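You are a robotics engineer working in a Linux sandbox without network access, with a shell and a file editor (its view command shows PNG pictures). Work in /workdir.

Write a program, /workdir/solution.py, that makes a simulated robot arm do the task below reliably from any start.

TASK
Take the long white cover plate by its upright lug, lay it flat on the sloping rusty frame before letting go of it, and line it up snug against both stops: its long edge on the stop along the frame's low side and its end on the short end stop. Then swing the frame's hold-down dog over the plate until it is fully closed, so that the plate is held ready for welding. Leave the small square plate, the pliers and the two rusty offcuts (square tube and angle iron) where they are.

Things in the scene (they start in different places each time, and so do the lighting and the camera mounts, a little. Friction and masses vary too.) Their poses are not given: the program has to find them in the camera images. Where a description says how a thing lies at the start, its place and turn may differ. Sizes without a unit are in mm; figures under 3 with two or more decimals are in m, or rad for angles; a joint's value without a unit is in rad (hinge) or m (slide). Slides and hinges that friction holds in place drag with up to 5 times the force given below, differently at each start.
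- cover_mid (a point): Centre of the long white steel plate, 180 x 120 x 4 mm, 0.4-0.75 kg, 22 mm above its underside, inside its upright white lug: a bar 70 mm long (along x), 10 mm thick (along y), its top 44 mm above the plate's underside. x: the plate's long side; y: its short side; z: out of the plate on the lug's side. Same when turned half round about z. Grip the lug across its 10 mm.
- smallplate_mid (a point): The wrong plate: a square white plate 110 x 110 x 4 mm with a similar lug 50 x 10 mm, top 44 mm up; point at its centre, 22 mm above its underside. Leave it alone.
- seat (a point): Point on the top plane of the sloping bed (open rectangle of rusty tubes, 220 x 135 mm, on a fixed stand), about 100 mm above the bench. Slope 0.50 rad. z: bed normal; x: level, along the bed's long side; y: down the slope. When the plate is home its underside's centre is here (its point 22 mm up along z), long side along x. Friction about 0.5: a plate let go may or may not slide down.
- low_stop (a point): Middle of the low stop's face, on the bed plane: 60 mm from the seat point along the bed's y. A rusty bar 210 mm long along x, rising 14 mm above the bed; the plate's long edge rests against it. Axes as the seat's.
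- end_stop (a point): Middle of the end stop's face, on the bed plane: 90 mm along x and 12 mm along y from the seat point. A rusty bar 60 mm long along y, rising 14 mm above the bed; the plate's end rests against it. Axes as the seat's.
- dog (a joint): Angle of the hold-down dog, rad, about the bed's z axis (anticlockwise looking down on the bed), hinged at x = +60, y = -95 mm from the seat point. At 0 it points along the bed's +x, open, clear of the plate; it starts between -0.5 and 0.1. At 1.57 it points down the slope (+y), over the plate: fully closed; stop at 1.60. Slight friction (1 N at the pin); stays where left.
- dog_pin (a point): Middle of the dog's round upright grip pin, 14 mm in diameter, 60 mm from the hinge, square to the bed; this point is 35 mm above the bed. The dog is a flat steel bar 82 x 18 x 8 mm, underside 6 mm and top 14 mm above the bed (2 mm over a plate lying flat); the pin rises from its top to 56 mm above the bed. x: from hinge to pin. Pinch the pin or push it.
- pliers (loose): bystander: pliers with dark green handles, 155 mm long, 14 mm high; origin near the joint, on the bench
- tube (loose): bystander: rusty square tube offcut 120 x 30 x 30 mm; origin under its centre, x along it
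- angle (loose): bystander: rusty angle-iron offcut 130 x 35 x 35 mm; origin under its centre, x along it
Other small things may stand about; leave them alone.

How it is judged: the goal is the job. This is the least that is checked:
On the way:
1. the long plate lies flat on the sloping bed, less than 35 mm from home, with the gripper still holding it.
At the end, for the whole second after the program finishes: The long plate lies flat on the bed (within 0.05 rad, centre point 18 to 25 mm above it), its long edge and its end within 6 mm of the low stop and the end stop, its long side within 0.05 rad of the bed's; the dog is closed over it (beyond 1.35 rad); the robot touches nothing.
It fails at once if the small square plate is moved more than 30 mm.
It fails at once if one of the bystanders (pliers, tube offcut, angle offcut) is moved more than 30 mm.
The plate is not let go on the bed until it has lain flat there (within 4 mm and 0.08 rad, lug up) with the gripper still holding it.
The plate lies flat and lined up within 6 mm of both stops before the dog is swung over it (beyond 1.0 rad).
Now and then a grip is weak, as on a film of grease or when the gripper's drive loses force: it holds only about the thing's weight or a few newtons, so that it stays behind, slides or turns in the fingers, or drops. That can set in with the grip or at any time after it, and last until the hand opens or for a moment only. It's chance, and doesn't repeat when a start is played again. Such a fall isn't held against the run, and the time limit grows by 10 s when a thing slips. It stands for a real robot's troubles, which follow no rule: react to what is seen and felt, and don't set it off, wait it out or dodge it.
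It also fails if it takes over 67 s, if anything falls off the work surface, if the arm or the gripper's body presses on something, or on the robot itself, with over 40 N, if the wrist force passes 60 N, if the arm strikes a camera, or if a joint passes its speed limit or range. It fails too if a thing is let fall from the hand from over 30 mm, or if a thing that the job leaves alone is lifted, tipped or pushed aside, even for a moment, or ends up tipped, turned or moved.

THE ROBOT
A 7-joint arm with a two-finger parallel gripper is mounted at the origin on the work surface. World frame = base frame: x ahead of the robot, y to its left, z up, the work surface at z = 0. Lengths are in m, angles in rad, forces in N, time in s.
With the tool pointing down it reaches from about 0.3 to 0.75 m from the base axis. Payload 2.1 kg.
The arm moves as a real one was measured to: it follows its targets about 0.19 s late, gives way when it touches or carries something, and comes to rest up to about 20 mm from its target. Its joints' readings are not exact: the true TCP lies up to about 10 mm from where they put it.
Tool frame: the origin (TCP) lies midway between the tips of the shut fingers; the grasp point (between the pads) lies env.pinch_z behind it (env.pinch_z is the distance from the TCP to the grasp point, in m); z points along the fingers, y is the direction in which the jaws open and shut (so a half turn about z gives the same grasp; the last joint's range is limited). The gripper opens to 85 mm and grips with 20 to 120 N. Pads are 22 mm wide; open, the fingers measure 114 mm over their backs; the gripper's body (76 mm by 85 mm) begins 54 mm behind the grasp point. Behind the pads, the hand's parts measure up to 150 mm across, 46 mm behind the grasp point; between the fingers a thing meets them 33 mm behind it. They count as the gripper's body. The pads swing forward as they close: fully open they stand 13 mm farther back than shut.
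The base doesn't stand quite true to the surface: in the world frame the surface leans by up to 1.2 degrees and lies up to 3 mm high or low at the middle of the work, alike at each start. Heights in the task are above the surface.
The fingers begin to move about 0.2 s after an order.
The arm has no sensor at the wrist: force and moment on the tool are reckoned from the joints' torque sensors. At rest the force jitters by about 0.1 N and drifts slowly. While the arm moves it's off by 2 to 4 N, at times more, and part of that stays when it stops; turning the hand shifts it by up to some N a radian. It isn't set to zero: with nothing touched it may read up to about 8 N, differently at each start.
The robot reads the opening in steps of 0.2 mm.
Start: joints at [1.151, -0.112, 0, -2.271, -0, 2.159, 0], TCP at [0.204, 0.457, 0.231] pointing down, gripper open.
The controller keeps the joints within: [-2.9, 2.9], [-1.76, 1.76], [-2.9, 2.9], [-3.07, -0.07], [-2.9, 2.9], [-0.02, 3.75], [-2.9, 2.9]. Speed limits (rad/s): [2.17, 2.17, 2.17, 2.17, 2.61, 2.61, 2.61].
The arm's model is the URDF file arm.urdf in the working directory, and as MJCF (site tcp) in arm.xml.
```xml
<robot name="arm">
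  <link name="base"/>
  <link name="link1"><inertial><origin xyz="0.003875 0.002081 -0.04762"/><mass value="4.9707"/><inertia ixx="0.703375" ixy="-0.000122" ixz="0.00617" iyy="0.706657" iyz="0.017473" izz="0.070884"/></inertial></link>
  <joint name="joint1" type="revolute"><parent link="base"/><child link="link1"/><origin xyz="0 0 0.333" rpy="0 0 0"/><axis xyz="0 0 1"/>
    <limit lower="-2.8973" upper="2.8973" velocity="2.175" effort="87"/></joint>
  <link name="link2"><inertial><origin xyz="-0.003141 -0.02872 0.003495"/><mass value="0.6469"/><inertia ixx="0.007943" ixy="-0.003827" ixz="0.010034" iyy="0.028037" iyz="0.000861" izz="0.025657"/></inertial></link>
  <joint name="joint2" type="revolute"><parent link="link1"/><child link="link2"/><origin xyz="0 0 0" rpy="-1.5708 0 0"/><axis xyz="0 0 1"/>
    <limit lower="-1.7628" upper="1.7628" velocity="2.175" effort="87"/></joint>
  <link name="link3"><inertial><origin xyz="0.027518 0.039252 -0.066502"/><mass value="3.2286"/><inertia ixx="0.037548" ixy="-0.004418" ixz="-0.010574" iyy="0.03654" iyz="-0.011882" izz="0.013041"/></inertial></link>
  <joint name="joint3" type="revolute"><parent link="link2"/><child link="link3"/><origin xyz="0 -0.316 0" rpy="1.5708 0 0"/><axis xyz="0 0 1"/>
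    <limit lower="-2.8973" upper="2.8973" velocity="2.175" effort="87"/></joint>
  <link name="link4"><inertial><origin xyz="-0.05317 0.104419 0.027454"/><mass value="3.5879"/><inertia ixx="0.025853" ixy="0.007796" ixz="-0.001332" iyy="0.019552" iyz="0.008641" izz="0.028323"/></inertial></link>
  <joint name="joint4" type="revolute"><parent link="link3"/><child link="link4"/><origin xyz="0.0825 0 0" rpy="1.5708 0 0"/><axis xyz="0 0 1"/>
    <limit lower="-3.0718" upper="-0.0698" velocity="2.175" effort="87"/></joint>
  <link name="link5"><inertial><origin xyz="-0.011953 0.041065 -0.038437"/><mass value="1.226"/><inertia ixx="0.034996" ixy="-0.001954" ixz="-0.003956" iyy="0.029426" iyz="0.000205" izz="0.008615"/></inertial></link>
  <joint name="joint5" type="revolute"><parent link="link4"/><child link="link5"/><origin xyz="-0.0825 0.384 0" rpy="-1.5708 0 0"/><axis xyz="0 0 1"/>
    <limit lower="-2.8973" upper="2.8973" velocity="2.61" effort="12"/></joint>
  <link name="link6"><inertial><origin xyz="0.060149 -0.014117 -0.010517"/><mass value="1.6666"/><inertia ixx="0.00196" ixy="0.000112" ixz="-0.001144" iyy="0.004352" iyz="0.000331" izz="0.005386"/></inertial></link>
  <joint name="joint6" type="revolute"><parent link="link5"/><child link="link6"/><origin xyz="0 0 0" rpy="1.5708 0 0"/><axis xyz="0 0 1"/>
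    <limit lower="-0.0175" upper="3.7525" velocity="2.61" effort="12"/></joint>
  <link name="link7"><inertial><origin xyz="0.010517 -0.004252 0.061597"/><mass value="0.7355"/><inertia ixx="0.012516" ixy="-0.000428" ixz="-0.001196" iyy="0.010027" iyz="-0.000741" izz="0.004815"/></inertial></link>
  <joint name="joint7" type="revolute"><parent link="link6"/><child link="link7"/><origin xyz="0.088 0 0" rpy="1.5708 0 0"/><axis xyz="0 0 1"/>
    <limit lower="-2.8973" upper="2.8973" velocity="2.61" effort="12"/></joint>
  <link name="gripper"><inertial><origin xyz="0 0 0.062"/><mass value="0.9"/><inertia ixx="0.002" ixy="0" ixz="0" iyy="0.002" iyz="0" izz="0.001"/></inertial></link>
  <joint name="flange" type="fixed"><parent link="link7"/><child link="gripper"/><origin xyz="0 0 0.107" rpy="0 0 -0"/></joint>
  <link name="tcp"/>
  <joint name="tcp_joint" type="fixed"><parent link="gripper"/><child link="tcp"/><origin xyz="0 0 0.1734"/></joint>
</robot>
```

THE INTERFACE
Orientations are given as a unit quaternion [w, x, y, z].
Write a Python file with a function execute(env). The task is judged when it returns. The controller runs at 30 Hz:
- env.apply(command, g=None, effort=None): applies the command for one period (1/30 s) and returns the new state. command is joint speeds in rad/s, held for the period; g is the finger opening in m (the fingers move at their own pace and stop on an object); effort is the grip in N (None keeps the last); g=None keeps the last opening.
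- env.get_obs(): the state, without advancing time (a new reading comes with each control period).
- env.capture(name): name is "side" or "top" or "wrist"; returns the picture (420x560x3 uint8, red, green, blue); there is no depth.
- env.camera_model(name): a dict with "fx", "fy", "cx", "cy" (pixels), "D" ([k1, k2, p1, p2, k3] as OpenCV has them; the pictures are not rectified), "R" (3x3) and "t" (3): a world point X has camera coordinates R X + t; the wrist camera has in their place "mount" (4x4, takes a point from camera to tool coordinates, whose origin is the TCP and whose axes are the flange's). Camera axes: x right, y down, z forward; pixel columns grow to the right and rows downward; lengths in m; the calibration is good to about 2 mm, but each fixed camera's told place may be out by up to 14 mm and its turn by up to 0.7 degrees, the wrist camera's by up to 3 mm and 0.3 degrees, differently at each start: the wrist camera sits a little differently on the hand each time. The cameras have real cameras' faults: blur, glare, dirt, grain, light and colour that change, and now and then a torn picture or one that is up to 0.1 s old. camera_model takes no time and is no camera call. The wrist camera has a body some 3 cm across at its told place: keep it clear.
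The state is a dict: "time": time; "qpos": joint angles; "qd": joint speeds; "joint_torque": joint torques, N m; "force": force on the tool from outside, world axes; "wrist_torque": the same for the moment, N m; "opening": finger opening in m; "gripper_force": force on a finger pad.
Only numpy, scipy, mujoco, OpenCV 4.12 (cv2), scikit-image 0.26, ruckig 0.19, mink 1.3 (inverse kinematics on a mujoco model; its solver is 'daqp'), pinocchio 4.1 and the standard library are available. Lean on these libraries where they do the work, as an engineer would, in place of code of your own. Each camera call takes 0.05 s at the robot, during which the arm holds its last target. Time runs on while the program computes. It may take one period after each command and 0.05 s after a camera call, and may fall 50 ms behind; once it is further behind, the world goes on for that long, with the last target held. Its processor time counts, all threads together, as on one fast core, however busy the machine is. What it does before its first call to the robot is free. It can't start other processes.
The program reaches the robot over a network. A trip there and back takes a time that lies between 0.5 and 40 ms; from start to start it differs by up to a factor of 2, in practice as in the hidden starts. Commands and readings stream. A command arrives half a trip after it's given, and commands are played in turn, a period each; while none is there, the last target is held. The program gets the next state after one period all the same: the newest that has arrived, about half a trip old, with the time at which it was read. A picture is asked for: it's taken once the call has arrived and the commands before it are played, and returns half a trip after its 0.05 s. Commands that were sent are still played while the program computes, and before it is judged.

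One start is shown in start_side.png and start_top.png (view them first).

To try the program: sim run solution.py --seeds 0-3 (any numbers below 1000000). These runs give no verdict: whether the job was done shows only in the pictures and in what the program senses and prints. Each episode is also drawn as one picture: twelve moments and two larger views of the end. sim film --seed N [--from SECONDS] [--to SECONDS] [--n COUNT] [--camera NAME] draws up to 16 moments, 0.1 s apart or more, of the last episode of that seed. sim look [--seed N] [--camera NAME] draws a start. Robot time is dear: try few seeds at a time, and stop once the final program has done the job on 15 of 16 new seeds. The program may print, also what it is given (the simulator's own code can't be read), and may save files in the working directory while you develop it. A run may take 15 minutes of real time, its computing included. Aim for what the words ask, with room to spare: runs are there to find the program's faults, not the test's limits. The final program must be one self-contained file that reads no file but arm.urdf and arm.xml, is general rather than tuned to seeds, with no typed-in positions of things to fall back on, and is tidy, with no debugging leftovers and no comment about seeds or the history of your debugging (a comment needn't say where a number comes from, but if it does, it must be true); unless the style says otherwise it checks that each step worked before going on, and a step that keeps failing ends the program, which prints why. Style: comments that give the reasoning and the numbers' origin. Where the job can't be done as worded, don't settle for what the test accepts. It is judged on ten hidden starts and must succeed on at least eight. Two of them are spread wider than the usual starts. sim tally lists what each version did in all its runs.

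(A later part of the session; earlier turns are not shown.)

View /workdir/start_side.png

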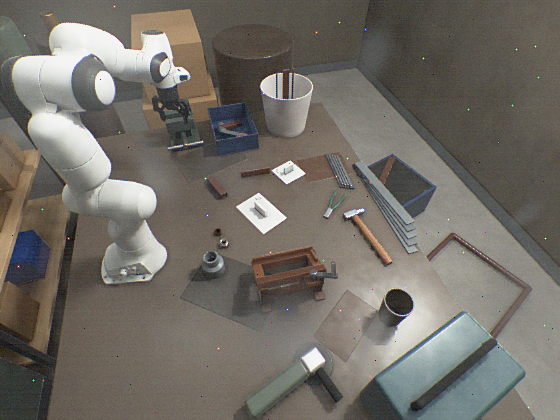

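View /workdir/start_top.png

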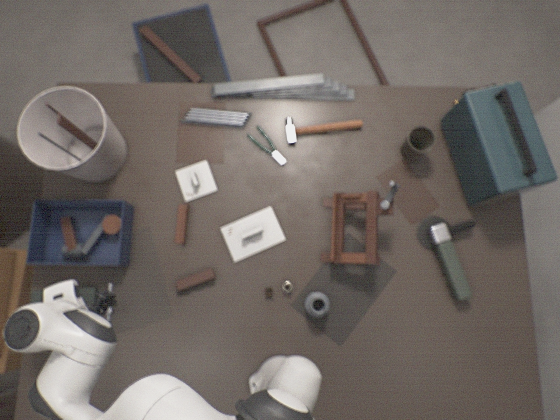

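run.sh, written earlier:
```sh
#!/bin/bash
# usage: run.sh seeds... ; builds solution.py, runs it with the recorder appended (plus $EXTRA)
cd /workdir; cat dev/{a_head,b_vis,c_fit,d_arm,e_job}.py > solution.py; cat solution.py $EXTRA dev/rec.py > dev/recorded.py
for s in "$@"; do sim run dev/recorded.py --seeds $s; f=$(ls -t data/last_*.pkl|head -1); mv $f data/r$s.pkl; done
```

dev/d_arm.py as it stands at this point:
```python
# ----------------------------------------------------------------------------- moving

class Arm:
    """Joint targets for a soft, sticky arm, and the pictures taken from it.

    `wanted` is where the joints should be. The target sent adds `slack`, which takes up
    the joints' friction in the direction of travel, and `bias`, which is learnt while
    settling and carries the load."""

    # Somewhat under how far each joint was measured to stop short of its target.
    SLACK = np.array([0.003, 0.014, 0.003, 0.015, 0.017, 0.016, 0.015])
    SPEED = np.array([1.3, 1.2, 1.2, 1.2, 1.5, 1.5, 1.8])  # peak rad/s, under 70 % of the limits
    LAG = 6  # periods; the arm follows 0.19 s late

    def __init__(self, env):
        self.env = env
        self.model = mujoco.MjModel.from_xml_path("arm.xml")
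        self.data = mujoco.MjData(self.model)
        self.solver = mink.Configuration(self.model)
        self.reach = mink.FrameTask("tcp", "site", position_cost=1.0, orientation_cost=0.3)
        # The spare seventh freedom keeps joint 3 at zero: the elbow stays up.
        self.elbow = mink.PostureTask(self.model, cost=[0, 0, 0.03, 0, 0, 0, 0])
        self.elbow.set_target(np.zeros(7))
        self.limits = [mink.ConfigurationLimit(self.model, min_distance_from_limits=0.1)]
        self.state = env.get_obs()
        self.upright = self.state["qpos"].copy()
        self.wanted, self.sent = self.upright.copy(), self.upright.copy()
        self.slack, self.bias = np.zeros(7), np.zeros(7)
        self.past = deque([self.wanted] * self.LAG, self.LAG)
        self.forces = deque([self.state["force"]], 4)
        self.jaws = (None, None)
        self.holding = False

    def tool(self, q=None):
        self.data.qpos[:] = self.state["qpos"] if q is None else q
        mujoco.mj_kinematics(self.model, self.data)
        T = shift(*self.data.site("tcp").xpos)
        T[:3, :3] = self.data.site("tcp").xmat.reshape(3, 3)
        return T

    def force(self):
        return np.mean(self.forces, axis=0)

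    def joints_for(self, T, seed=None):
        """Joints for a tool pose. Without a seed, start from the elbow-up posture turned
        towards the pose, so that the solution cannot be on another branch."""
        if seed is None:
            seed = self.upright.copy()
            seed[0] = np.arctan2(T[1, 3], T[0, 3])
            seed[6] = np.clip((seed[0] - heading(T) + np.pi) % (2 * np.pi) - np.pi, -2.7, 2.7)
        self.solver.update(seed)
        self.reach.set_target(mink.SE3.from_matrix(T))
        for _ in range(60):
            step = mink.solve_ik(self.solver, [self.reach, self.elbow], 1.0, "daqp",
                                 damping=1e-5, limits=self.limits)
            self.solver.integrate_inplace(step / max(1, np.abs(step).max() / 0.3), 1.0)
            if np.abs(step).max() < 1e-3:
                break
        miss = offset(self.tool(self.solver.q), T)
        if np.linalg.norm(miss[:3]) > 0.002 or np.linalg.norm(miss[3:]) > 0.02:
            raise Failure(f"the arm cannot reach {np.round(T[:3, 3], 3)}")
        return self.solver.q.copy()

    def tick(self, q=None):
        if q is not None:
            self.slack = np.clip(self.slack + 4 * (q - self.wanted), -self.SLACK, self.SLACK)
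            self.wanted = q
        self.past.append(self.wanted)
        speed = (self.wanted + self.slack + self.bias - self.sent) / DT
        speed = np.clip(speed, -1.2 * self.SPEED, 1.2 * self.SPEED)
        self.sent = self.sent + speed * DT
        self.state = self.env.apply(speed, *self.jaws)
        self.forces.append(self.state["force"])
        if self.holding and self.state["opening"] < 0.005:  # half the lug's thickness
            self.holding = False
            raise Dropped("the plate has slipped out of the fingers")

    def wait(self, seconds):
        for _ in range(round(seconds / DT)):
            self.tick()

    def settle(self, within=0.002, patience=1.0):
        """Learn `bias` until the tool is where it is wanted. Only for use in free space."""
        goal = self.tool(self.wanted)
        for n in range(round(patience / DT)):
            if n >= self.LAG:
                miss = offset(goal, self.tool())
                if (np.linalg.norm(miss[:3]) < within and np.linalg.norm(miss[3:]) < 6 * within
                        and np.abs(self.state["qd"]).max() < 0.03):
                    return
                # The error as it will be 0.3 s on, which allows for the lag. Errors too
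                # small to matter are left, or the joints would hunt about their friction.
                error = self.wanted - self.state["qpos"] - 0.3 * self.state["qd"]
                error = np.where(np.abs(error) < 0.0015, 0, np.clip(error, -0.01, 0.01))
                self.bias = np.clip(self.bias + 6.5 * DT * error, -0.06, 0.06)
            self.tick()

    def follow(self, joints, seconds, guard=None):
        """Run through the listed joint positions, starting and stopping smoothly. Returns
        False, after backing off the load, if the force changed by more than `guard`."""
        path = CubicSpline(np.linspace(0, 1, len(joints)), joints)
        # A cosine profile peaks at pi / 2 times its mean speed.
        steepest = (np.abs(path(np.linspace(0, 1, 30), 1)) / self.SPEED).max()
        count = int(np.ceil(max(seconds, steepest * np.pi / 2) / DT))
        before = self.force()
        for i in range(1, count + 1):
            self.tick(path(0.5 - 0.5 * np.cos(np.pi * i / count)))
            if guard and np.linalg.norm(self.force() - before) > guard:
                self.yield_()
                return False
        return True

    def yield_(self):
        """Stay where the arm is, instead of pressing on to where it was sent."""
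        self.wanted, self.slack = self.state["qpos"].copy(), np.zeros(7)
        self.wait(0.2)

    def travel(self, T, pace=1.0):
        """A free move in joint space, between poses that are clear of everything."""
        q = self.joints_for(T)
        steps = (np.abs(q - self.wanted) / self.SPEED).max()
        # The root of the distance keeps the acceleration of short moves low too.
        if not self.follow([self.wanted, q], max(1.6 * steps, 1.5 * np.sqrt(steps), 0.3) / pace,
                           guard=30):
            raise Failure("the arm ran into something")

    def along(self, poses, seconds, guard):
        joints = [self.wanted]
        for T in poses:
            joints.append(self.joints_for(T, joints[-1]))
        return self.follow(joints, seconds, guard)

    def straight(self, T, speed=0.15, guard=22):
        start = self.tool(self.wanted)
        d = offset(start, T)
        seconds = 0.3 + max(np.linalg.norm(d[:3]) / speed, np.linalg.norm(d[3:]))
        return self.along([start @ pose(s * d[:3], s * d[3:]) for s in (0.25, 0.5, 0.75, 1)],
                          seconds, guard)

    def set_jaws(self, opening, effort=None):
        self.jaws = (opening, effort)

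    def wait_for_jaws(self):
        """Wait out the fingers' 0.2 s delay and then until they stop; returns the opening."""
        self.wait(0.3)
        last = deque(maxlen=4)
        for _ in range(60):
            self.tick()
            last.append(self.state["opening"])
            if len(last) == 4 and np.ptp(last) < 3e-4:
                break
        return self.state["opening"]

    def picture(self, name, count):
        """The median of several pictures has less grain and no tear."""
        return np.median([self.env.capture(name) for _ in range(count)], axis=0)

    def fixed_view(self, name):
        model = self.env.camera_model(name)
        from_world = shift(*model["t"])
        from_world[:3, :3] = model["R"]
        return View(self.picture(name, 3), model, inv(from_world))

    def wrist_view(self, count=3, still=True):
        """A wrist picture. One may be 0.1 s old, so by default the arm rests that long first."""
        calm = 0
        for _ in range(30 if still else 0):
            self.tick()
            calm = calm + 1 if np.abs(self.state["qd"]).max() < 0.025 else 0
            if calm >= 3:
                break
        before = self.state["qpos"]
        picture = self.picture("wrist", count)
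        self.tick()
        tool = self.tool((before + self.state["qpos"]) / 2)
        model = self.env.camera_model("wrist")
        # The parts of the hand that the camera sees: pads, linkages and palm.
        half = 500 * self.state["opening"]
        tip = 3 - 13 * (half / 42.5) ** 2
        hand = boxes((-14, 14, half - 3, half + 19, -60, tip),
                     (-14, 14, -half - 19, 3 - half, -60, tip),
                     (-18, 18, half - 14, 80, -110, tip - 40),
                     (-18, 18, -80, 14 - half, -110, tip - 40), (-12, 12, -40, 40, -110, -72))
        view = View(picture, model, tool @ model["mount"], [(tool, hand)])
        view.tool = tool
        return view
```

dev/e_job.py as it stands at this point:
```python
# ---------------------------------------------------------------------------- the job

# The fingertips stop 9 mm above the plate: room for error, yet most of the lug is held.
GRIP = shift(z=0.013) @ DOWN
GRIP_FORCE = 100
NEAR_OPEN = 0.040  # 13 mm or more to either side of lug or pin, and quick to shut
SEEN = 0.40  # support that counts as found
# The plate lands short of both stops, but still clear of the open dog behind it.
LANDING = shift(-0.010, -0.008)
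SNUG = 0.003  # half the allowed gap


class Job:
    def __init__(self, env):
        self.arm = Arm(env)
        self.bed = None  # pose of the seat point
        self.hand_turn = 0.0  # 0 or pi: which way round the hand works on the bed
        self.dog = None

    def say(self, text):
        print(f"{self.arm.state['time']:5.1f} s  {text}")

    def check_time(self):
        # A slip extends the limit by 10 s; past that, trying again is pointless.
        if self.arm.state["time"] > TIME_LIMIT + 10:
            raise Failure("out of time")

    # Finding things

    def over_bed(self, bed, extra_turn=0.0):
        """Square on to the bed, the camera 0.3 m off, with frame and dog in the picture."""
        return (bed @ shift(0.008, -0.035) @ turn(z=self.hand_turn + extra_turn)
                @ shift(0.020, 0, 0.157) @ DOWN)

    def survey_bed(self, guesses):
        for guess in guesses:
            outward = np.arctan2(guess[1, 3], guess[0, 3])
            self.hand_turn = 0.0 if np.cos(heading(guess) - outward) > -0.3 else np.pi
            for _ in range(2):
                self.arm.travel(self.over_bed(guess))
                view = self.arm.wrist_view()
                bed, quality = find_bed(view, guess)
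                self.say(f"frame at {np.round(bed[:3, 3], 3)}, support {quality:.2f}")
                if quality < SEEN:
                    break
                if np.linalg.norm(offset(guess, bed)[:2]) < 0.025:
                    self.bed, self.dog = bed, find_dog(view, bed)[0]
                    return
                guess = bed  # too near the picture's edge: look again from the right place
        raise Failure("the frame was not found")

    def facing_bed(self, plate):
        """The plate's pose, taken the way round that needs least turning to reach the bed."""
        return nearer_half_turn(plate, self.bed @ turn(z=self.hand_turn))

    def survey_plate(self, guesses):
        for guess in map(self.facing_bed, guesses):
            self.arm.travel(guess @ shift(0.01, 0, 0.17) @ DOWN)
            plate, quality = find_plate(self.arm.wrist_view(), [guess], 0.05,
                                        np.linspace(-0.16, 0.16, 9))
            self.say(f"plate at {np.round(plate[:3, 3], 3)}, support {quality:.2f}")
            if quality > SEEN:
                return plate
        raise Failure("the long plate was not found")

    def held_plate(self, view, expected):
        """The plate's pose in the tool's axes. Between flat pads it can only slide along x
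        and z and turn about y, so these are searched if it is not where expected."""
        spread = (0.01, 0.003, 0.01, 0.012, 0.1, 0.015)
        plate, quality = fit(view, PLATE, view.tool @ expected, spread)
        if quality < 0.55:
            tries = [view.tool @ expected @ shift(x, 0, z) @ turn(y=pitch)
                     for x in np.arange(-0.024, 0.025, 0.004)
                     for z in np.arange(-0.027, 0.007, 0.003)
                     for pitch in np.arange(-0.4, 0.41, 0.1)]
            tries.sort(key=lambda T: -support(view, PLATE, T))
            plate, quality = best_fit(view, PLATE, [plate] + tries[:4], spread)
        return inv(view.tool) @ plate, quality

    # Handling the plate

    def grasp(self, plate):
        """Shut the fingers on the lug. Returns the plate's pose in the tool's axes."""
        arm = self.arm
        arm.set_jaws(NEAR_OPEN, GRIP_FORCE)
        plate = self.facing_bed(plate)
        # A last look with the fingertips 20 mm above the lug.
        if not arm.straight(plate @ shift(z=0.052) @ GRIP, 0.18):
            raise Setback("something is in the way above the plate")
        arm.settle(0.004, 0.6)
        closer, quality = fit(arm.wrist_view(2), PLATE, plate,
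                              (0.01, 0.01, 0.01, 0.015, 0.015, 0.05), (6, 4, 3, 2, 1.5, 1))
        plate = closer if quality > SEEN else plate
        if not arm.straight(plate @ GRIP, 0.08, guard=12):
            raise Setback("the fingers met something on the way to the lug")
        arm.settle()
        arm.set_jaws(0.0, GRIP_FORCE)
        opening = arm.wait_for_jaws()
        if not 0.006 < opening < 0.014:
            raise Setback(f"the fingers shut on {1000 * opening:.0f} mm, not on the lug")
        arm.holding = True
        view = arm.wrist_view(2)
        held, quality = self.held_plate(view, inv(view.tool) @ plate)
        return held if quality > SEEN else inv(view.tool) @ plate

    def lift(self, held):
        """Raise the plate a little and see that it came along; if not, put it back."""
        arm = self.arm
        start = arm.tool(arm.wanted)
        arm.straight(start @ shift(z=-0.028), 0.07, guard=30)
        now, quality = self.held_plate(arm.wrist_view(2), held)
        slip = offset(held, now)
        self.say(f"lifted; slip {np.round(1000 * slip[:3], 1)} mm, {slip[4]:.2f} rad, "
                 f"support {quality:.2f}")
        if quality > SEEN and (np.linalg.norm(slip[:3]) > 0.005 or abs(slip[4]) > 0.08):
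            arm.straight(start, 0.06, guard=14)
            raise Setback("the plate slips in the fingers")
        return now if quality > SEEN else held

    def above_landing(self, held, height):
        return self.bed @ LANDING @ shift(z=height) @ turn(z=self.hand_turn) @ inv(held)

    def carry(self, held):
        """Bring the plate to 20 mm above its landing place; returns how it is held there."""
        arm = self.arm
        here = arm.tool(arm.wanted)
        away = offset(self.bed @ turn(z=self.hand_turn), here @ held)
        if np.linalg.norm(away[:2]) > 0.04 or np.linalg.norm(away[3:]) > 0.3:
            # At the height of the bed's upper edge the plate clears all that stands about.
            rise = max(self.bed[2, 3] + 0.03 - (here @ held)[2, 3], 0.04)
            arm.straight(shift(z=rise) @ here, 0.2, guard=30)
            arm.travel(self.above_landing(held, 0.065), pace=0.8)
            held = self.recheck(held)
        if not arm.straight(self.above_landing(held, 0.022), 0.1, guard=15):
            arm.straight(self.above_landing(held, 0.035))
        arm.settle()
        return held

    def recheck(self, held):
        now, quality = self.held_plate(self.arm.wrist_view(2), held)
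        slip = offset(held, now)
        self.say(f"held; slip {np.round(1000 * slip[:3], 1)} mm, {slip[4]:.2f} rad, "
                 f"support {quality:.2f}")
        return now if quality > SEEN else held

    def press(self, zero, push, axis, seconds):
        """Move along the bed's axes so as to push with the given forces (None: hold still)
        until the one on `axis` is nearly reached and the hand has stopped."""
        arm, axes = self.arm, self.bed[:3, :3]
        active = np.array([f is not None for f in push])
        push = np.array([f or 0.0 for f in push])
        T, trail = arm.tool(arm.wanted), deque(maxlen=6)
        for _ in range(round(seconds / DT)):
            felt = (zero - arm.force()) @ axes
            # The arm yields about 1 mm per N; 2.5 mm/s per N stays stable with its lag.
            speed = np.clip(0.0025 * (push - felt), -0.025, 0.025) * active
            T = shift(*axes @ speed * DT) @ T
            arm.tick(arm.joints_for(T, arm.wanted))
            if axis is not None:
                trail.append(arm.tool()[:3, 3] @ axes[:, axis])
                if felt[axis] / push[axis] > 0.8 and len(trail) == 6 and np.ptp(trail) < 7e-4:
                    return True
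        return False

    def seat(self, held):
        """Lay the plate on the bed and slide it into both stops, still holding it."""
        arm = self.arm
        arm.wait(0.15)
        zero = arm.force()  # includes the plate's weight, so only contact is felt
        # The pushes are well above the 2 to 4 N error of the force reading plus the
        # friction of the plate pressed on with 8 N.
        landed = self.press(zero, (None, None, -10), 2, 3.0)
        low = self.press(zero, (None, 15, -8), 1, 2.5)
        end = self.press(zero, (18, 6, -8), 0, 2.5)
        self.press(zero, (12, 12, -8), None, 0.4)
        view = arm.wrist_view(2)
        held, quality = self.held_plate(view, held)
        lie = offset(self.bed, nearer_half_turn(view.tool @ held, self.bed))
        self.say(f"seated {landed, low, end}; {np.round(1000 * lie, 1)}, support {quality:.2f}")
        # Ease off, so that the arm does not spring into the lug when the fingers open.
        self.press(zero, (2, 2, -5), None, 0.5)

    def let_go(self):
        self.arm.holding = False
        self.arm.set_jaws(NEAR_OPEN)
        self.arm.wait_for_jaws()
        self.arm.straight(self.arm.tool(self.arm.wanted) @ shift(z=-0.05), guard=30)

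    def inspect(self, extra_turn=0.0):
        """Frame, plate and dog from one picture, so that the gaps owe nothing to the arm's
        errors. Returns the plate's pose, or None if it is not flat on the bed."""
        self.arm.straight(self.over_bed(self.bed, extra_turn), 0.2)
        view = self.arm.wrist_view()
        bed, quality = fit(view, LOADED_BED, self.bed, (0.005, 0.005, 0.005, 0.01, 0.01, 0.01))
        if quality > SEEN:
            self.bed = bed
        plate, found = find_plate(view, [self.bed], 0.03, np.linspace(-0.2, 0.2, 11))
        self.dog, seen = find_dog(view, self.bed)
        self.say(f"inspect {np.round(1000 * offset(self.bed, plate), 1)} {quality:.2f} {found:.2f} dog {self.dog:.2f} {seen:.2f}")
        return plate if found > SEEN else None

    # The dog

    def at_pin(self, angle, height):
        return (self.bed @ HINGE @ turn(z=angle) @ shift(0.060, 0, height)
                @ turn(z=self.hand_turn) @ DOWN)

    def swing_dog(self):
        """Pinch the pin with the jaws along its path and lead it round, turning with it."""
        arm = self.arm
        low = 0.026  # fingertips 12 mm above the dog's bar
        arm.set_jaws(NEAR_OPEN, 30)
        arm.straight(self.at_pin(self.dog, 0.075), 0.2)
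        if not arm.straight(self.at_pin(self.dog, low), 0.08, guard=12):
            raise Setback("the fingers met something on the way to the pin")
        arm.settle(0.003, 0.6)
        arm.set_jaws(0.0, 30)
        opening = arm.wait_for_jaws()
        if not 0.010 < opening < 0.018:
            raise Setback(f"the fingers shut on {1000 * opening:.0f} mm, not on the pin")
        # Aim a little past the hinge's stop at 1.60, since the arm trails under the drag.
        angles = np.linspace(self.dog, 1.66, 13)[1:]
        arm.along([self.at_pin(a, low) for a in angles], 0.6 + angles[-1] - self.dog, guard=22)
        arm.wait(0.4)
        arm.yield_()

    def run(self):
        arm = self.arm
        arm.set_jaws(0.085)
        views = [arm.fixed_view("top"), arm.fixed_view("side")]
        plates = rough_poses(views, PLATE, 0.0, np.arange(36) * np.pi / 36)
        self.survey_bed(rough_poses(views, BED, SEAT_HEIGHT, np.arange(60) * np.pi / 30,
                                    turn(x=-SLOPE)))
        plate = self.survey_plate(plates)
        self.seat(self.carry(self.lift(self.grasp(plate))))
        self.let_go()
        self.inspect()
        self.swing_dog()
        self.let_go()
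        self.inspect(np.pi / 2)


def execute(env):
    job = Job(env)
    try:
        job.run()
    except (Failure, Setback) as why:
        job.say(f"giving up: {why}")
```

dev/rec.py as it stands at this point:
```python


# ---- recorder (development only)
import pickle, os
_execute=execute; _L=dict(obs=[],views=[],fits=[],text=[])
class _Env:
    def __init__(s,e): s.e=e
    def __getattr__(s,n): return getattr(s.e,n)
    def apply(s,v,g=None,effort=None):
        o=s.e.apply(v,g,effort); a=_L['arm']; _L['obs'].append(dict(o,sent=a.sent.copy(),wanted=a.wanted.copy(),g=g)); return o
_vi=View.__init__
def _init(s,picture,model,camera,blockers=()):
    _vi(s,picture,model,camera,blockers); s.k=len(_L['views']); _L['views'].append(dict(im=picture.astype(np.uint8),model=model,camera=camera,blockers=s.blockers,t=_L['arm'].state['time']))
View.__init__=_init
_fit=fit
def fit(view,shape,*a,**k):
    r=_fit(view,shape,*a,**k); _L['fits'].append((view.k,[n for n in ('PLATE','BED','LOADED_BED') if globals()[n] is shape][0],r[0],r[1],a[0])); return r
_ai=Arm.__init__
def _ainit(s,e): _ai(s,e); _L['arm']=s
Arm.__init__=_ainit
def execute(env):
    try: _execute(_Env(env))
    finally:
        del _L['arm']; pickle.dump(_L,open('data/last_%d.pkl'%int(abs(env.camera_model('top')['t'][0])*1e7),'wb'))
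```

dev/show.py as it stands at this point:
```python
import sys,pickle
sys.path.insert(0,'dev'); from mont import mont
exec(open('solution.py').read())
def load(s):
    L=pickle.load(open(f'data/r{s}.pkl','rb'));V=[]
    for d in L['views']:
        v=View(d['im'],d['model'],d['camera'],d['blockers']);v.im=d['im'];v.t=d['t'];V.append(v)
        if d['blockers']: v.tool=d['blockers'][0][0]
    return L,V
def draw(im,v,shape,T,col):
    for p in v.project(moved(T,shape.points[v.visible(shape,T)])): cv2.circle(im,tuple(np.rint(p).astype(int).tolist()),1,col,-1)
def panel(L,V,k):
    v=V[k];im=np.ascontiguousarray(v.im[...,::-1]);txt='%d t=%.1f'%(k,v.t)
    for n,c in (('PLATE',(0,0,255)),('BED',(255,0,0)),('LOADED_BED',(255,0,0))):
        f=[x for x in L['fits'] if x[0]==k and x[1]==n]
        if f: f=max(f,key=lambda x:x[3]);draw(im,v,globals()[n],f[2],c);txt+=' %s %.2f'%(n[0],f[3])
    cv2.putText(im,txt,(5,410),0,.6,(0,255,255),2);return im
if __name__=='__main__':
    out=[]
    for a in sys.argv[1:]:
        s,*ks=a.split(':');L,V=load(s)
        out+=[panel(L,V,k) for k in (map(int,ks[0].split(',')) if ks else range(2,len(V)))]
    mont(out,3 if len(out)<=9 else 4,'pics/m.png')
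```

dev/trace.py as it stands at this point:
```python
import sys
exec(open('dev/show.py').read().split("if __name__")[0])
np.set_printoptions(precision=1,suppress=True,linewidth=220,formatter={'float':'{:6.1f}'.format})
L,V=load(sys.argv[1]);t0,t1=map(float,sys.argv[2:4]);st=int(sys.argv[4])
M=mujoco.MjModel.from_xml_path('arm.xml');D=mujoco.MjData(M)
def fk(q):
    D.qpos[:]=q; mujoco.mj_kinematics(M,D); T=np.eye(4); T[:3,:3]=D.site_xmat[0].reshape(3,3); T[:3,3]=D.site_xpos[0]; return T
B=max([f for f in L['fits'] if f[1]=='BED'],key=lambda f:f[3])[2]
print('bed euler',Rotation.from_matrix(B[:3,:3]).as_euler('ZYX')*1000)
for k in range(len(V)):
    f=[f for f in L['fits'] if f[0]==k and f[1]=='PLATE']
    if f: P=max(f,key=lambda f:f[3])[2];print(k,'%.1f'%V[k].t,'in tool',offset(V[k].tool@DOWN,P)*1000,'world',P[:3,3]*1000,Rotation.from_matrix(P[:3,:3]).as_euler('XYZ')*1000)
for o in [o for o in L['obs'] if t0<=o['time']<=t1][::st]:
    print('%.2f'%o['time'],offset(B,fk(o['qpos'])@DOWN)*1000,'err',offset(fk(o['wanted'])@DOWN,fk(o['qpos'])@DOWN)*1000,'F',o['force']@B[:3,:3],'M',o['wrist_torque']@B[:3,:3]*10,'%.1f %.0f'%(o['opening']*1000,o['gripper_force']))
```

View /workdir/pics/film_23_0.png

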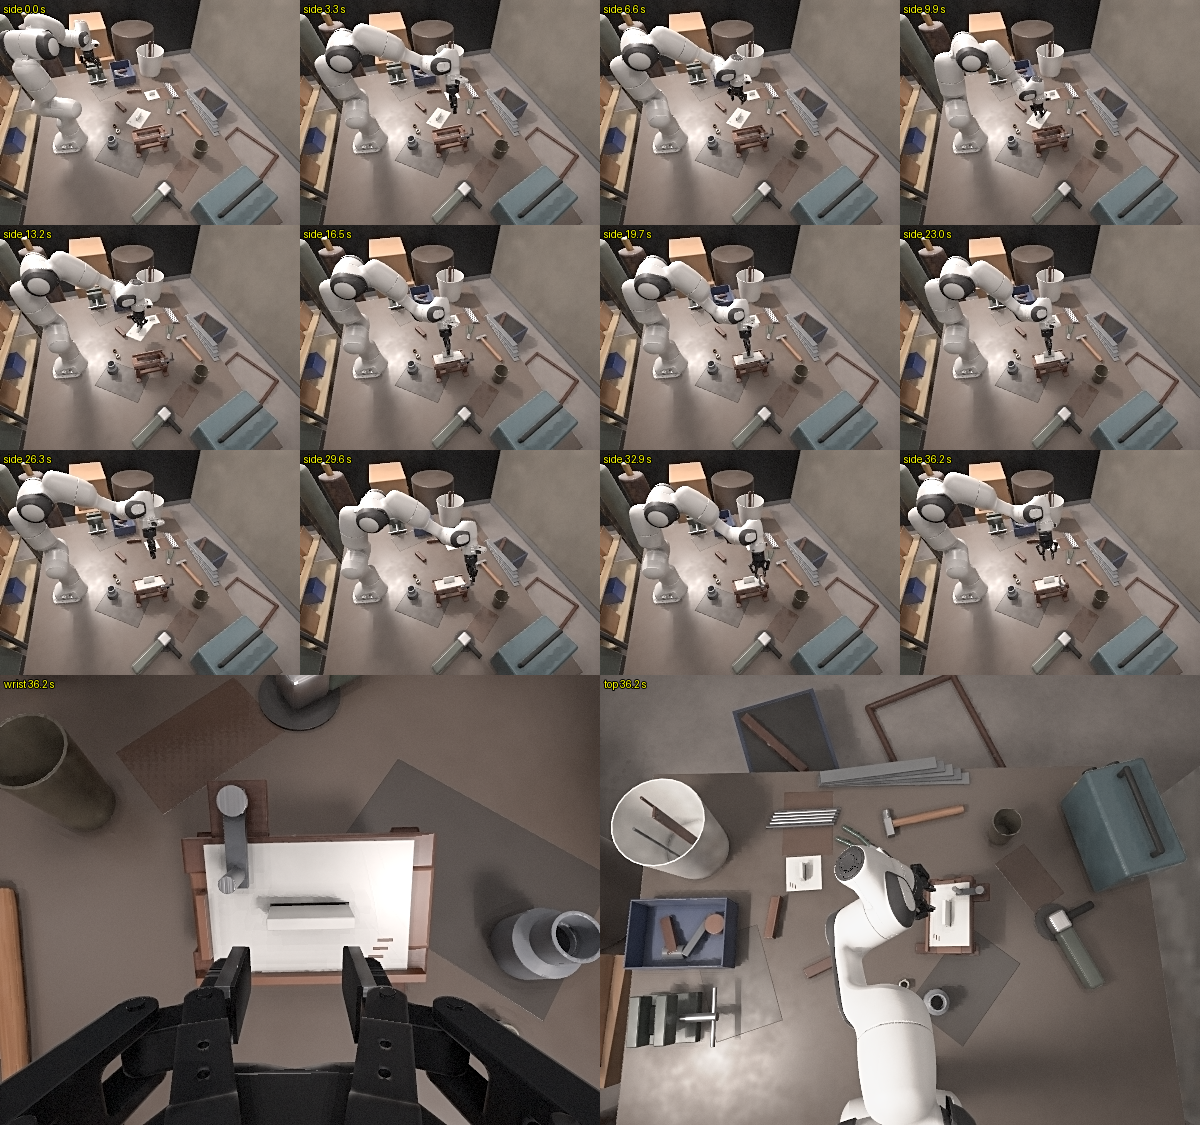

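```bash
cd /workdir; python - <<'E'
s=open('dev/d_arm.py').read()
a=s.index("    def yield_");b=s.index("    def travel")
s=s[:a]+'''    def relax(self):
        """Make the target the place where the arm is, so that it presses on nothing and
        will not spring when it comes free. The joints' friction holds it there."""
        self.bias = self.sent - self.state["qpos"]
        self.wanted, self.slack = self.state["qpos"].copy(), np.zeros(7)
        for left in range(6, 0, -1):
            self.bias = self.bias * (left - 1) / left
            self.tick()

'''+s[b:]
s=s.replace("self.yield_()","self.relax()")
s=s.replace("        self.past = deque([self.wanted] * self.LAG, self.LAG)\n","").replace("        self.past.append(self.wanted)\n","")
s=s.replace('''raise Failure("the arm ran into something")''','''raise Setback("the arm ran into something")''')
s=s.replace('''raise Failure(f"the arm cannot reach''','''raise Setback(f"the arm cannot reach''')
open('dev/d_arm.py','w').write(s)
E
cat > dev/e_job.py <<'E'
# ---------------------------------------------------------------------------- the job

# The fingertips stop 9 mm above the plate: room for error, yet most of the lug is held.
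GRIP = shift(z=0.013) @ DOWN
GRIP_FORCE = 100
NEAR_OPEN = 0.050  # 18 mm or more to either side of lug or pin, and quick to shut
WIDE_OPEN = 0.085  # hides least from the wrist camera
SEEN = 0.40  # support that counts as found
# The plate lands short of both stops, about midway between the low stop and the dog's hinge.
LANDING = np.array([-0.011, -0.010])
SNUG = 0.003  # half the allowed gap
DOG_CLOSED = 1.52  # 1.57 less what the camera may misjudge


def lies_flat(lie):
    """`lie` is the plate's offset from the seat. A plate riding on a stop is 0.08 rad or
    more askew, or 14 mm high; glare makes a flat one look larger, so up to 5 mm high."""
    return abs(lie[2]) < 0.009 and np.linalg.norm(lie[3:5]) < 0.06


def gap(lie):
    """The wider of the gaps at the stops, each at the end where a skew opens it most."""
    return max(-lie[0] + 0.03 * abs(lie[5]), -lie[1] + 0.09 * abs(lie[5]))


class Job:
    def __init__(self, env):
        self.arm = Arm(env)
        self.bed = None  # pose of the seat point, as measured from where the hand works
        self.hand_turn = 0.0  # 0 or pi: which way round the hand works on the bed
        self.dog = None

    def say(self, text):
        print(f"{self.arm.state['time']:5.1f} s  {text}")

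    def lie(self, plate, bed=None):
        bed = self.bed if bed is None else bed
        return offset(bed, nearer_half_turn(plate, bed))

    def facing_bed(self, plate):
        """The plate's pose, taken the way round that needs least turning to reach the bed."""
        return nearer_half_turn(plate, self.bed @ turn(z=self.hand_turn))

    # Finding things

    def over_bed(self, bed, extra_turn=0.0):
        """Square on to the bed, the camera 0.3 m off, with frame and dog in the picture."""
        return (bed @ shift(0.008, -0.030) @ turn(z=self.hand_turn + extra_turn)
                @ shift(0.020, 0, 0.157) @ DOWN)

    def survey_bed(self, guesses):
        arm = self.arm
        for guess in guesses:
            outward = np.arctan2(guess[1, 3], guess[0, 3])
            self.hand_turn = 0.0 if np.cos(heading(guess) - outward) > -0.3 else np.pi
            arm.travel(self.over_bed(guess))
            view = arm.wrist_view()
            bed, quality = find_bed(view, guess)
            self.say(f"frame at {np.round(bed[:3, 3], 3)}, support {quality:.2f}")
            if quality > SEEN:
                break
        else:
            raise Failure("the frame was not found")
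        self.dog = find_dog(view, bed)[0]
        # The hand's true tilt differs from the joints' account, which misplaces the frame
        # by a share of the distance; so look again from nearly where the plate will be laid.
        square = bed @ turn(z=self.hand_turn)
        arm.straight(square @ shift(-0.010, 0, 0.050) @ DOWN, 0.18)
        starts = [bed @ shift(0, y, z) for y in (-0.004, 0, 0.004) for z in (-0.003, 0.003)]
        near, quality = best_fit(arm.wrist_view(), BED, starts,
                                 (0.01, 0.01, 0.01, 0.012, 0.012, 0.015))
        self.say(f"near {np.round(1000 * offset(bed, near), 1)}, support {quality:.2f}")
        self.bed = near if quality > SEEN else bed
        arm.straight(square @ shift(0, 0, 0.110) @ DOWN, 0.25)

    def rough_plates(self, views):
        return rough_poses(views, PLATE, 0.0, np.arange(36) * np.pi / 36)

    def survey_plate(self, guesses):
        for guess in map(self.facing_bed, guesses):
            self.arm.travel(guess @ shift(0.01, 0, 0.17) @ DOWN)
            plate, quality = find_plate(self.arm.wrist_view(), [guess], 0.05,
                                        np.linspace(-0.16, 0.16, 9))
            self.say(f"plate at {np.round(plate[:3, 3], 3)}, support {quality:.2f}")
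            if quality > SEEN:
                return plate
        raise Failure("the long plate was not found")

    def find_lost_plate(self):
        """Look for the plate below the hand: on the bench, on the bed, or leaning on the frame
        or on something else. Failing that, get out of the way of the fixed cameras."""
        arm = self.arm
        arm.set_jaws(WIDE_OPEN)
        here = arm.tool()
        spot = here[:3, 3] + 0.03 * here[:3, 2]
        frame_yaw = turn(z=heading(self.bed))
        arm.straight(shift(z=max(0.20 - here[2, 3], 0.02)) @ here, 0.25)
        arm.travel(shift(spot[0], spot[1], 0.27) @ frame_yaw @ turn(z=self.hand_turn)
                   @ shift(x=0.02) @ DOWN)
        view = arm.wrist_view()
        under = shift(spot[0], spot[1]) @ frame_yaw
        planes = [under]
        if np.linalg.norm(spot[:2] - self.bed[:2, 3]) < 0.25:
            planes += [self.bed @ shift(z=0.005), under @ shift(z=0.04) @ turn(x=-0.7)]
        plate, quality = find_plate(view, planes, 0.13, np.arange(36) * np.pi / 36, 0.15)
        self.say(f"plate at {np.round(plate[:3, 3], 3)}, support {quality:.2f}")
        if quality > SEEN:
            return self.survey_plate([plate]) if plate[2, 2] < 0.99 else plate
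        arm.travel(arm.tool(arm.upright))
        return self.survey_plate(self.rough_plates([arm.fixed_view("top"),
                                                    arm.fixed_view("side")]))

    def look_at_held(self, expected):
        """The plate's pose in the tool's axes. Between flat pads it can only slide along x
        and z and turn about y, so these are searched if it is not where expected."""
        view = self.arm.wrist_view(2)
        spread = (0.01, 0.003, 0.01, 0.012, 0.1, 0.015)
        plate, quality = fit(view, PLATE, view.tool @ expected, spread)
        if quality < 0.5:
            tries = [view.tool @ expected @ shift(x, 0, z) @ turn(y=pitch)
                     for x in np.arange(-0.024, 0.025, 0.004)
                     for z in np.arange(-0.027, 0.010, 0.003)
                     for pitch in np.arange(-0.4, 0.41, 0.1)]
            tries.sort(key=lambda T: -support(view, PLATE, T))
            plate, quality = best_fit(view, PLATE, [plate] + tries[:4], spread)
        self.say(f"held; slip {np.round(1000 * offset(view.tool @ expected, plate), 1)}, support {quality:.2f}")
        return inv(view.tool) @ plate if quality > SEEN else expected

    # Handling the plate

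    def grasp(self, plate):
        """Shut the fingers on the lug. Returns the plate's pose in the tool's axes."""
        arm = self.arm
        arm.set_jaws(NEAR_OPEN, GRIP_FORCE)
        plate = self.facing_bed(plate)
        # A last look with the fingertips 20 mm above the lug.
        if not arm.straight(plate @ shift(z=0.052) @ GRIP, 0.18):
            raise Setback("something is in the way above the plate")
        arm.settle(0.004, 0.6)
        closer, quality = fit(arm.wrist_view(2), PLATE, plate,
                              (0.01, 0.01, 0.01, 0.015, 0.015, 0.05), (8, 6, 4, 3, 2, 1.5, 1))
        plate = closer if quality > SEEN else plate
        if not arm.straight(plate @ GRIP, 0.08, guard=12):
            raise Setback("the fingers met something on the way to the lug")
        arm.settle()
        arm.set_jaws(0.0, GRIP_FORCE)
        opening = arm.wait_for_jaws()
        if not 0.006 < opening < 0.014:
            raise Setback(f"the fingers shut on {1000 * opening:.0f} mm, not on the lug")
        arm.holding = True
        return self.look_at_held(inv(arm.tool()) @ plate)

    def lift(self, held):
        """Raise the plate a little and see that it came along; if not, put it back."""
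        arm = self.arm
        start = arm.tool(arm.wanted)
        if not arm.straight(start @ shift(z=-0.028), 0.07, guard=25):
            raise Setback("the plate is caught")
        now = self.look_at_held(held)
        if self.slipped(held, now):
            arm.straight(start, 0.06, guard=14)
            raise Setback("the plate slips in the fingers")
        return now

    @staticmethod
    def slipped(before, now):
        slip = offset(before, now)  # the camera repeats to about 1 mm and 0.01 rad
        return np.linalg.norm(slip[:3]) > 0.004 or np.linalg.norm(slip[3:]) > 0.05

    def above(self, place, height, held):
        """The tool pose that holds the plate square over a place on the bed."""
        return self.bed @ shift(*place, height) @ turn(z=self.hand_turn) @ inv(held)

    def carry(self, held):
        arm = self.arm
        here = arm.tool(arm.wanted)
        # At the height of the bed's upper edge the plate clears all that stands about.
        rise = max(self.bed[2, 3] + 0.03 - (here @ held)[2, 3], 0.04)
        arm.straight(shift(z=rise) @ here, 0.2, guard=30)
        arm.travel(self.above(LANDING, 0.065, held), pace=0.8)
        return self.look_at_held(held)

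    def press(self, zero, held, push, axis, seconds):
        """Move along the bed's axes so as to push with the given forces (None: hold still),
        keeping the plate square to the bed. Ends when the force on `axis` is nearly reached
        and the hand has stopped (True), or when the hand has gone too far (False)."""
        arm, axes = self.arm, self.bed[:3, :3]
        active = np.array([f is not None for f in push])
        push = np.array([f or 0.0 for f in push])
        T, trail = arm.tool(arm.wanted), deque(maxlen=6)
        for _ in range(round(seconds / DT)):
            felt = (zero - arm.force()) @ axes
            lie = self.lie(arm.tool() @ held)
            # The arm yields about 2 mm per N; 3 mm/s per N stays stable with its lag.
            speed = np.clip(0.003 * (push - felt), -0.03, 0.03) * active
            # A sideways push of 12 N tips the soft wrist by 0.03 rad, which would lift one
            # edge of the plate; so the target is turned back against the tilt.
            spin = -2.5 * np.clip(lie[3:], -0.06, 0.06)
            T[:3, 3] += axes @ speed * DT
            T[:3, :3] = Rotation.from_rotvec(axes @ spin * DT).as_matrix() @ T[:3, :3]
            arm.tick(arm.joints_for(T, arm.wanted))
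            trail.append(lie[axis])
            if felt[axis] / push[axis] > 0.8 and len(trail) == 6 and np.ptp(trail) < 7e-4:
                return True
            if axis < 2 and lie[axis] > 0.012:  # past the stop: the lug slides in the fingers
                return False
        return False

    def lay_down(self, held):
        """Lower the plate until it lies flat on the bed. Returns how it is held then, and the
        force reading without contact."""
        arm = self.arm
        for place in (LANDING, 1.6 * LANDING, (2.0, 0.5) * LANDING):
            arm.straight(self.above(place, 0.024, held), 0.1, guard=15)
            arm.settle()
            before, held = held, self.look_at_held(held)
            if self.slipped(before, held):
                arm.straight(self.above(place, 0.024, held), 0.1, guard=15)
            zero = arm.force()  # includes the plate's weight
            touched = self.press(zero, held, (None, None, -11), 2, 3.0)
            held = self.look_at_held(held)
            lie = self.lie(arm.tool() @ held)
            self.say(f"landed {touched} {np.round(1000 * lie, 1)}")
            if touched and lies_flat(lie):
                return held, zero
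            self.say("the plate does not lie flat; lifting it to lay it down again")
            arm.relax()
            arm.straight(arm.tool(arm.wanted) @ shift(z=-0.02))
        raise Failure("the plate would not lie flat on the bed")

    def slide_home(self, held, zero):
        """Slide the plate into the low stop, then along it into the end stop. Returns whether
        it was felt to meet both, and seen to be there."""
        # The pushes stay above the friction of the pressed plate, some 5 N, plus the 2 to
        # 4 N by which the force reading may be off.
        low = self.press(zero, held, (None, 14, -10), 1, 2.5)
        end = self.press(zero, held, (16, 7, -10), 0, 2.5)
        low = self.press(zero, held, (9, 12, -10), 1, 0.8) and low
        self.arm.relax()
        held = self.look_at_held(held)
        lie = self.lie(self.arm.tool() @ held)
        self.say(f"seated {low, end}; {np.round(1000 * lie, 1)}")
        return low and end and lies_flat(lie) and gap(lie) < 0.006

    def let_go(self):
        arm = self.arm
        arm.holding = False
        arm.relax()
        arm.set_jaws(NEAR_OPEN)
        arm.wait_for_jaws()
        arm.straight(arm.tool(arm.wanted) @ shift(z=-0.045), 0.12, guard=30)
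        arm.set_jaws(WIDE_OPEN)

    def inspect(self, extra_turn=0.0):
        """Frame, plate and dog from one picture, so that the gaps owe nothing to the arm's
        errors. Returns the plate's offset from the seat, or None if it is not seen there."""
        self.arm.straight(self.over_bed(self.bed, extra_turn), 0.2)
        view = self.arm.wrist_view()
        plate, found = find_plate(view, [self.bed], 0.036, np.linspace(-0.2, 0.2, 11))
        if found > SEEN:
            view.blockers.append((plate, PLATE_BOXES))
        starts = [self.bed @ shift(x, y) for x in (-0.004, 0.004) for y in (-0.005, 0, 0.005)]
        bed, quality = best_fit(view, BED, starts, (0.01, 0.01, 0.005, 0.012, 0.012, 0.02))
        view.blockers = view.blockers[:1]
        self.dog, seen = find_dog(view, bed)
        lie = self.lie(plate, bed)
        # The plate's distance is its least sure figure: follow the line of sight to the bed.
        eye = moved(inv(bed), view.camera[:3, 3])
        lie[:2] += (lie[:2] - eye[:2]) * lie[2] / (eye[2] - lie[2])
        self.say(f"inspect {np.round(1000 * lie, 1)} {quality:.2f} {found:.2f} dog {self.dog:.2f} {seen:.2f}")
        return lie if min(found, quality) > 0.9 * SEEN else None

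    def seat_plate(self, plate):
        """Get the plate home, from wherever it lies, trying again after each setback."""
        arm = self.arm
        for _ in range(4):
            try:
                if plate is None:
                    plate = self.find_lost_plate()
                lie = self.lie(plate)
                held = self.grasp(plate)
                if lies_flat(lie) and np.linalg.norm(lie[:2]) < 0.03 and abs(lie[5]) < 0.12:
                    zero = arm.force()
                    self.press(zero, held, (None, None, -8), 2, 1.0)
                else:
                    held, zero = self.lay_down(self.carry(self.lift(held)))
                felt_home = self.slide_home(held, zero)
                self.let_go()
                lie = self.inspect()
                if lie is None and felt_home:
                    self.say("the seated plate cannot be made out; going by touch")
                    return
                if lie is not None and lies_flat(lie) and gap(lie) < SNUG:
                    self.say(f"the plate is home, gap {1000 * max(gap(lie), 0):.1f} mm")
                    return
                self.say("the plate is not home; gripping it again")
                plate = None if lie is None else self.bed @ pose(lie[:3], lie[3:])
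            except Dropped as why:
                self.say(why)
                plate = None
            except Setback as why:
                self.say(why)
                self.let_go()
                plate = self.survey_plate([plate])
        raise Failure("the plate could not be seated")

    # The dog

    def at_pin(self, angle, height):
        return (self.bed @ HINGE @ turn(z=angle) @ shift(0.060, 0, height)
                @ turn(z=self.hand_turn) @ DOWN)

    def swing_dog(self):
        """Pinch the pin with the jaws along its path and lead it round, turning with it."""
        arm = self.arm
        low = 0.026  # fingertips 12 mm above the dog's bar
        arm.set_jaws(NEAR_OPEN, 30)
        arm.straight(self.at_pin(self.dog, 0.075), 0.2)
        arm.settle(0.005, 0.5)
        if not arm.straight(self.at_pin(self.dog, low), 0.08, guard=12):
            raise Setback("the fingers met something on the way to the pin")
        arm.settle(0.003, 0.6)
        arm.set_jaws(0.0, 30)
        opening = arm.wait_for_jaws()
        if not 0.010 < opening < 0.018:
            raise Setback(f"the fingers shut on {1000 * opening:.0f} mm, not on the pin")
        # Aim 6 mm past the hinge's stop at 1.60, since the arm trails under the drag.
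        angles = np.linspace(self.dog, 1.70, 13)[1:]
        arm.along([self.at_pin(a, low) for a in angles], 0.6 + angles[-1] - self.dog, guard=22)
        arm.wait(0.3)

    def close_dog(self):
        for _ in range(3):
            try:
                self.swing_dog()
            except Setback as why:
                self.say(why)
            self.let_go()
            lie = self.inspect(np.pi / 2)
            if lie is not None and not (lies_flat(lie) and gap(lie) < 2 * SNUG):
                raise Failure("the plate has moved off its stops under the dog")
            if self.dog > DOG_CLOSED:
                self.say(f"the dog is closed, at {self.dog:.2f} rad")
                return
        raise Failure("the dog would not close")

    def run(self):
        arm = self.arm
        arm.set_jaws(WIDE_OPEN)
        views = [arm.fixed_view("top"), arm.fixed_view("side")]
        plates = self.rough_plates(views)
        self.survey_bed(rough_poses(views, BED, SEAT_HEIGHT, np.arange(60) * np.pi / 30,
                                    turn(x=-SLOPE)))
        self.seat_plate(self.survey_plate(plates))
        self.close_dog()


def execute(env):
    job = Job(env)
    try:
        job.run()
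    except (Failure, Setback) as why:
        job.say(f"giving up: {why}")
E
sed -i '/^LOADED_BED/d' dev/b_vis.py; sed -i "s/,'LOADED_BED')/)/" dev/rec.py; sed -i "s/,('LOADED_BED',(255,0,0))//" dev/show.py
sed -i "s/^B=max(\[f for f in L\['fits'\] if f\[1\]=='BED'\]/B=max([f for f in L['fits'] if f[1]=='BED' and f[0]==3]/" dev/trace.py
dev/run.sh 9 11 7; python dev/show.py 9:2,3,4,8 11:2,3,4,8  7:2,3,4,8 9:12,13 11:12,13
```

```text
seed 9: ran (40.74 s, 4.1 s of it while the program computed)
  peaks (forces smoothed over 0.04 s; joint_speed as a share of its limit): {'wrist_N': 15.06, 'joint_speed': 0.58}
  printed:
      4.1 s  frame at [ 0.439 -0.247  0.105], support 0.52
      6.0 s  near [-0.6  6.4  0.9  2.2  2.2  3. ], support 0.54
      8.5 s  plate at [0.541 0.045 0.001], support 0.71
     13.2 s  held; slip [ 1.   0.   0.7 -0.5 -4.7 -0.2], support 0.44
     15.3 s  held; slip [ 0.1  0.3 -0.4 -0.3  2.3  0.6], support 0.50
     18.1 s  held; slip [ 0.2  0.3 -0.3  0.   1.2  0.8], support 0.84
     20.3 s  held; slip [-0.1  0.1  0.2 -0.1  0.9  0.1], support 0.57
     22.0 s  held; slip [-0.3  0.4 -0.   0.6  6.7  1.9], support 0.53
     22.0 s  landed True [-18.6 -10.4   0.9  -2.6  -0.4   2.5]
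     26.2 s  held; slip [-0.2 -1.6 -2.7  0.1 -5.2 -1.7], support 0.47
     26.2 s  seated (True, True); [-1.2 -1.1 -1.4 -7.  -1.  -0.2]
     30.1 s  inspect [-0.8 -1.   0.5 -3.  -8.4  0.7] 0.52 0.61 dog 0.06 0.58
     30.1 s  the plate is home, gap 1.0 mm
     39.2 s  inspect [ -3.   -3.1  11.8 -12.6   8.1  -1.3] 0.55 0.71 dog 1.65 0.52
     39.2 s  giving up: the plate has moved off its stops under the dog
seed 9 drawn, picture: /workdir/pics/film_24_9.png
1 run
seed 11: ran (39.94 s, 4.0 s of it while the program computed)
  peaks (forces smoothed over 0.04 s; joint_speed as a share of its limit): {'wrist_N': 16.99, 'joint_speed': 0.58}
  printed:
      4.1 s  frame at [ 0.391 -0.238  0.103], support 0.58
      6.0 s  near [-1.7  4.6  1.4 12.6  0.4  0.6], support 0.56
      8.4 s  plate at [ 0.461  0.105 -0.001], support 0.76
     13.1 s  held; slip [ -0.7   2.1   0.8   1.  -11.1   0.6], support 0.46
     15.2 s  held; slip [ 0.1  0.3 -0.7  0.4  3.6  1.1], support 0.52
     17.8 s  held; slip [ 0.1  0.2 -0.5  0.2  1.   0.1], support 0.83
     19.9 s  held; slip [-0.2  0.1  0.5  0.2 -2.4  0.3], support 0.54
     21.7 s  held; slip [-0.2 -0.1  0.2  0.2  5.3  0. ], support 0.51
     21.7 s  landed True [ -9.6 -15.8   1.   -1.9  -5.7  -4.1]
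     25.1 s  held; slip [  0.3  -0.3  -0.2  -0.3 -14.5   1.1], support 0.50
     25.1 s  seated (True, True); [-1.1  0.1  0.7 -5.3 -7.6  5.6]
     28.9 s  inspect [ 0.1 -0.5  0.6  1.6  0.  -0.2] 0.50 0.72 dog -0.15 0.61
     28.9 s  the plate is home, gap 0.5 mm
     38.4 s  inspect [-0.4 -0.5  0.7 -1.4  0.2  1. ] 0.54 0.71 dog 1.62 0.54
     38.4 s  the dog is closed, at 1.62 rad
seed 11 drawn, picture: /workdir/pics/film_25_11.png
1 run
seed 7: stopped at 77.00 s: out of time (77.0 s, 8.91 s of it while the program computed)
  peaks (forces smoothed over 0.04 s; joint_speed as a share of its limit): {'wrist_N': 17.17, 'joint_speed': 0.53}
  printed:
      3.8 s  frame at [ 0.438 -0.074  0.102], support 0.56
      5.8 s  near [-3.1  4.5  1.8  1.2  0.3  4.3], support 0.57
      8.7 s  plate at [ 0.698  0.188 -0.   ], support 0.76
     13.4 s  held; slip [-1.5 -0.4  0.5 -0.2 -4.1  3.6], support 0.48
     15.5 s  held; slip [ 0.   0.2 -0.4 -0.1 -4.1  0. ], support 0.53
     18.6 s  held; slip [ 0.2  0.2 -0.3  0.3  0.6  0.6], support 0.82
     20.9 s  held; slip [-0.2  0.1  0.5  0.3 -2.6  0.5], support 0.56
     23.3 s  held; slip [-0.4  0.2  0.2  0.5  8.  -0.9], support 0.51
     23.3 s  landed True [ -8.6 -18.9   0.4   2.5  -5.   -8.5]
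     27.2 s  held; slip [ 0.2 -0.1 -0.2 -0.1 -5.9 -0.4], support 0.49
     27.2 s  seated (False, True); [-1.  -0.1  0.7 -6.8 -3.   2.7]
     31.1 s  inspect [ 3.7 -2.2 12.  -2.9 -5.3 -0.8] 0.49 0.70 dog -0.30 0.53
     31.1 s  the plate is not home; gripping it again
     36.0 s  held; slip [-2.1  1.   0.3  1.  -0.4  4.4], support 0.50
     38.1 s  held; slip [ 0.1  0.1 -0.1  0.4 -6.4  0.6], support 0.58
     39.6 s  held; slip [ 0.2  0.  -0.3  0.1  2.4 -0.1], support 0.83
     41.7 s  held; slip [-0.2  0.1  0.5  0.4 -2.3  0.4], support 0.57
     43.5 s  held; slip [-0.3 -0.   0.1  0.4  4.7 -0.1], support 0.51
     43.5 s  landed True [-11.6 -12.4   0.5   0.8  -4.5  -2.8]
     47.3 s  held; slip [ 0.3 -0.1 -0.1  0.2 -7.5  1.3], support 0.49
     47.3 s  seated (False, True); [-1.1 -0.   0.4 -4.4 -3.7  2.8]
     51.1 s  inspect [ 3.9 -2.2 11.9 -2.9 -5.6 -0.8] 0.49 0.70 dog -0.30 0.53
     51.1 s  the plate is not home; gripping it again
     56.0 s  held; slip [-2.1  1.   0.2  0.9  1.2  4. ], support 0.50
     58.1 s  held; slip [-2.   0.  -1.1  0.1 27.3  1.9], support 0.58
     59.6 s  held; slip [ 0.1  0.  -0.4 -0.   4.8 -0.3], support 0.75
     61.8 s  held; slip [-0.1  0.1  0.5  0.1 -1.7  0.6], support 0.55
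     63.5 s  held; slip [-0.2  0.   0.1  0.5  4.6  0.4], support 0.51
     63.5 s  landed True [-11.5 -13.1   0.6   0.9  -3.5  -1.8]
     66.8 s  held; slip [ 0.3 -0.2 -0.1 -0.2 -8.7 -0.6], support 0.48
     66.8 s  seated (True, True); [-1.3  0.1  0.5 -2.3 -1.7  2.7]
     70.6 s  inspect [ 3.7 -2.2 12.  -1.7 -5.7 -0.8] 0.49 0.70 dog -0.30 0.53
     70.6 s  the plate is not home; gripping it again
     75.5 s  held; slip [-2.2  0.9  0.3  1.3  0.9  6.1], support 0.50
seed 7 drawn, picture: /workdir/pics/film_26_7.png
1 run
ls: cannot access 'data/last_*.pkl': No such file or directory
mv: missing destination file operand after 'data/r7.pkl'
Try 'mv --help' for more information.
Traceback (most recent call last):
  File "/workdir/dev/show.py", line 21, in <module>
    s,*ks=a.split(':');L,V=load(s)
                           ~~~~^^^
  File "/workdir/dev/show.py", line 5, in load
    L=pickle.load(open(f'data/r{s}.pkl','rb'));V=[]
                  ~~~~^^^^^^^^^^^^^^^^^^^^^^^
FileNotFoundError: [Errno 2] No such file or directory: 'data/r7.pkl'
```

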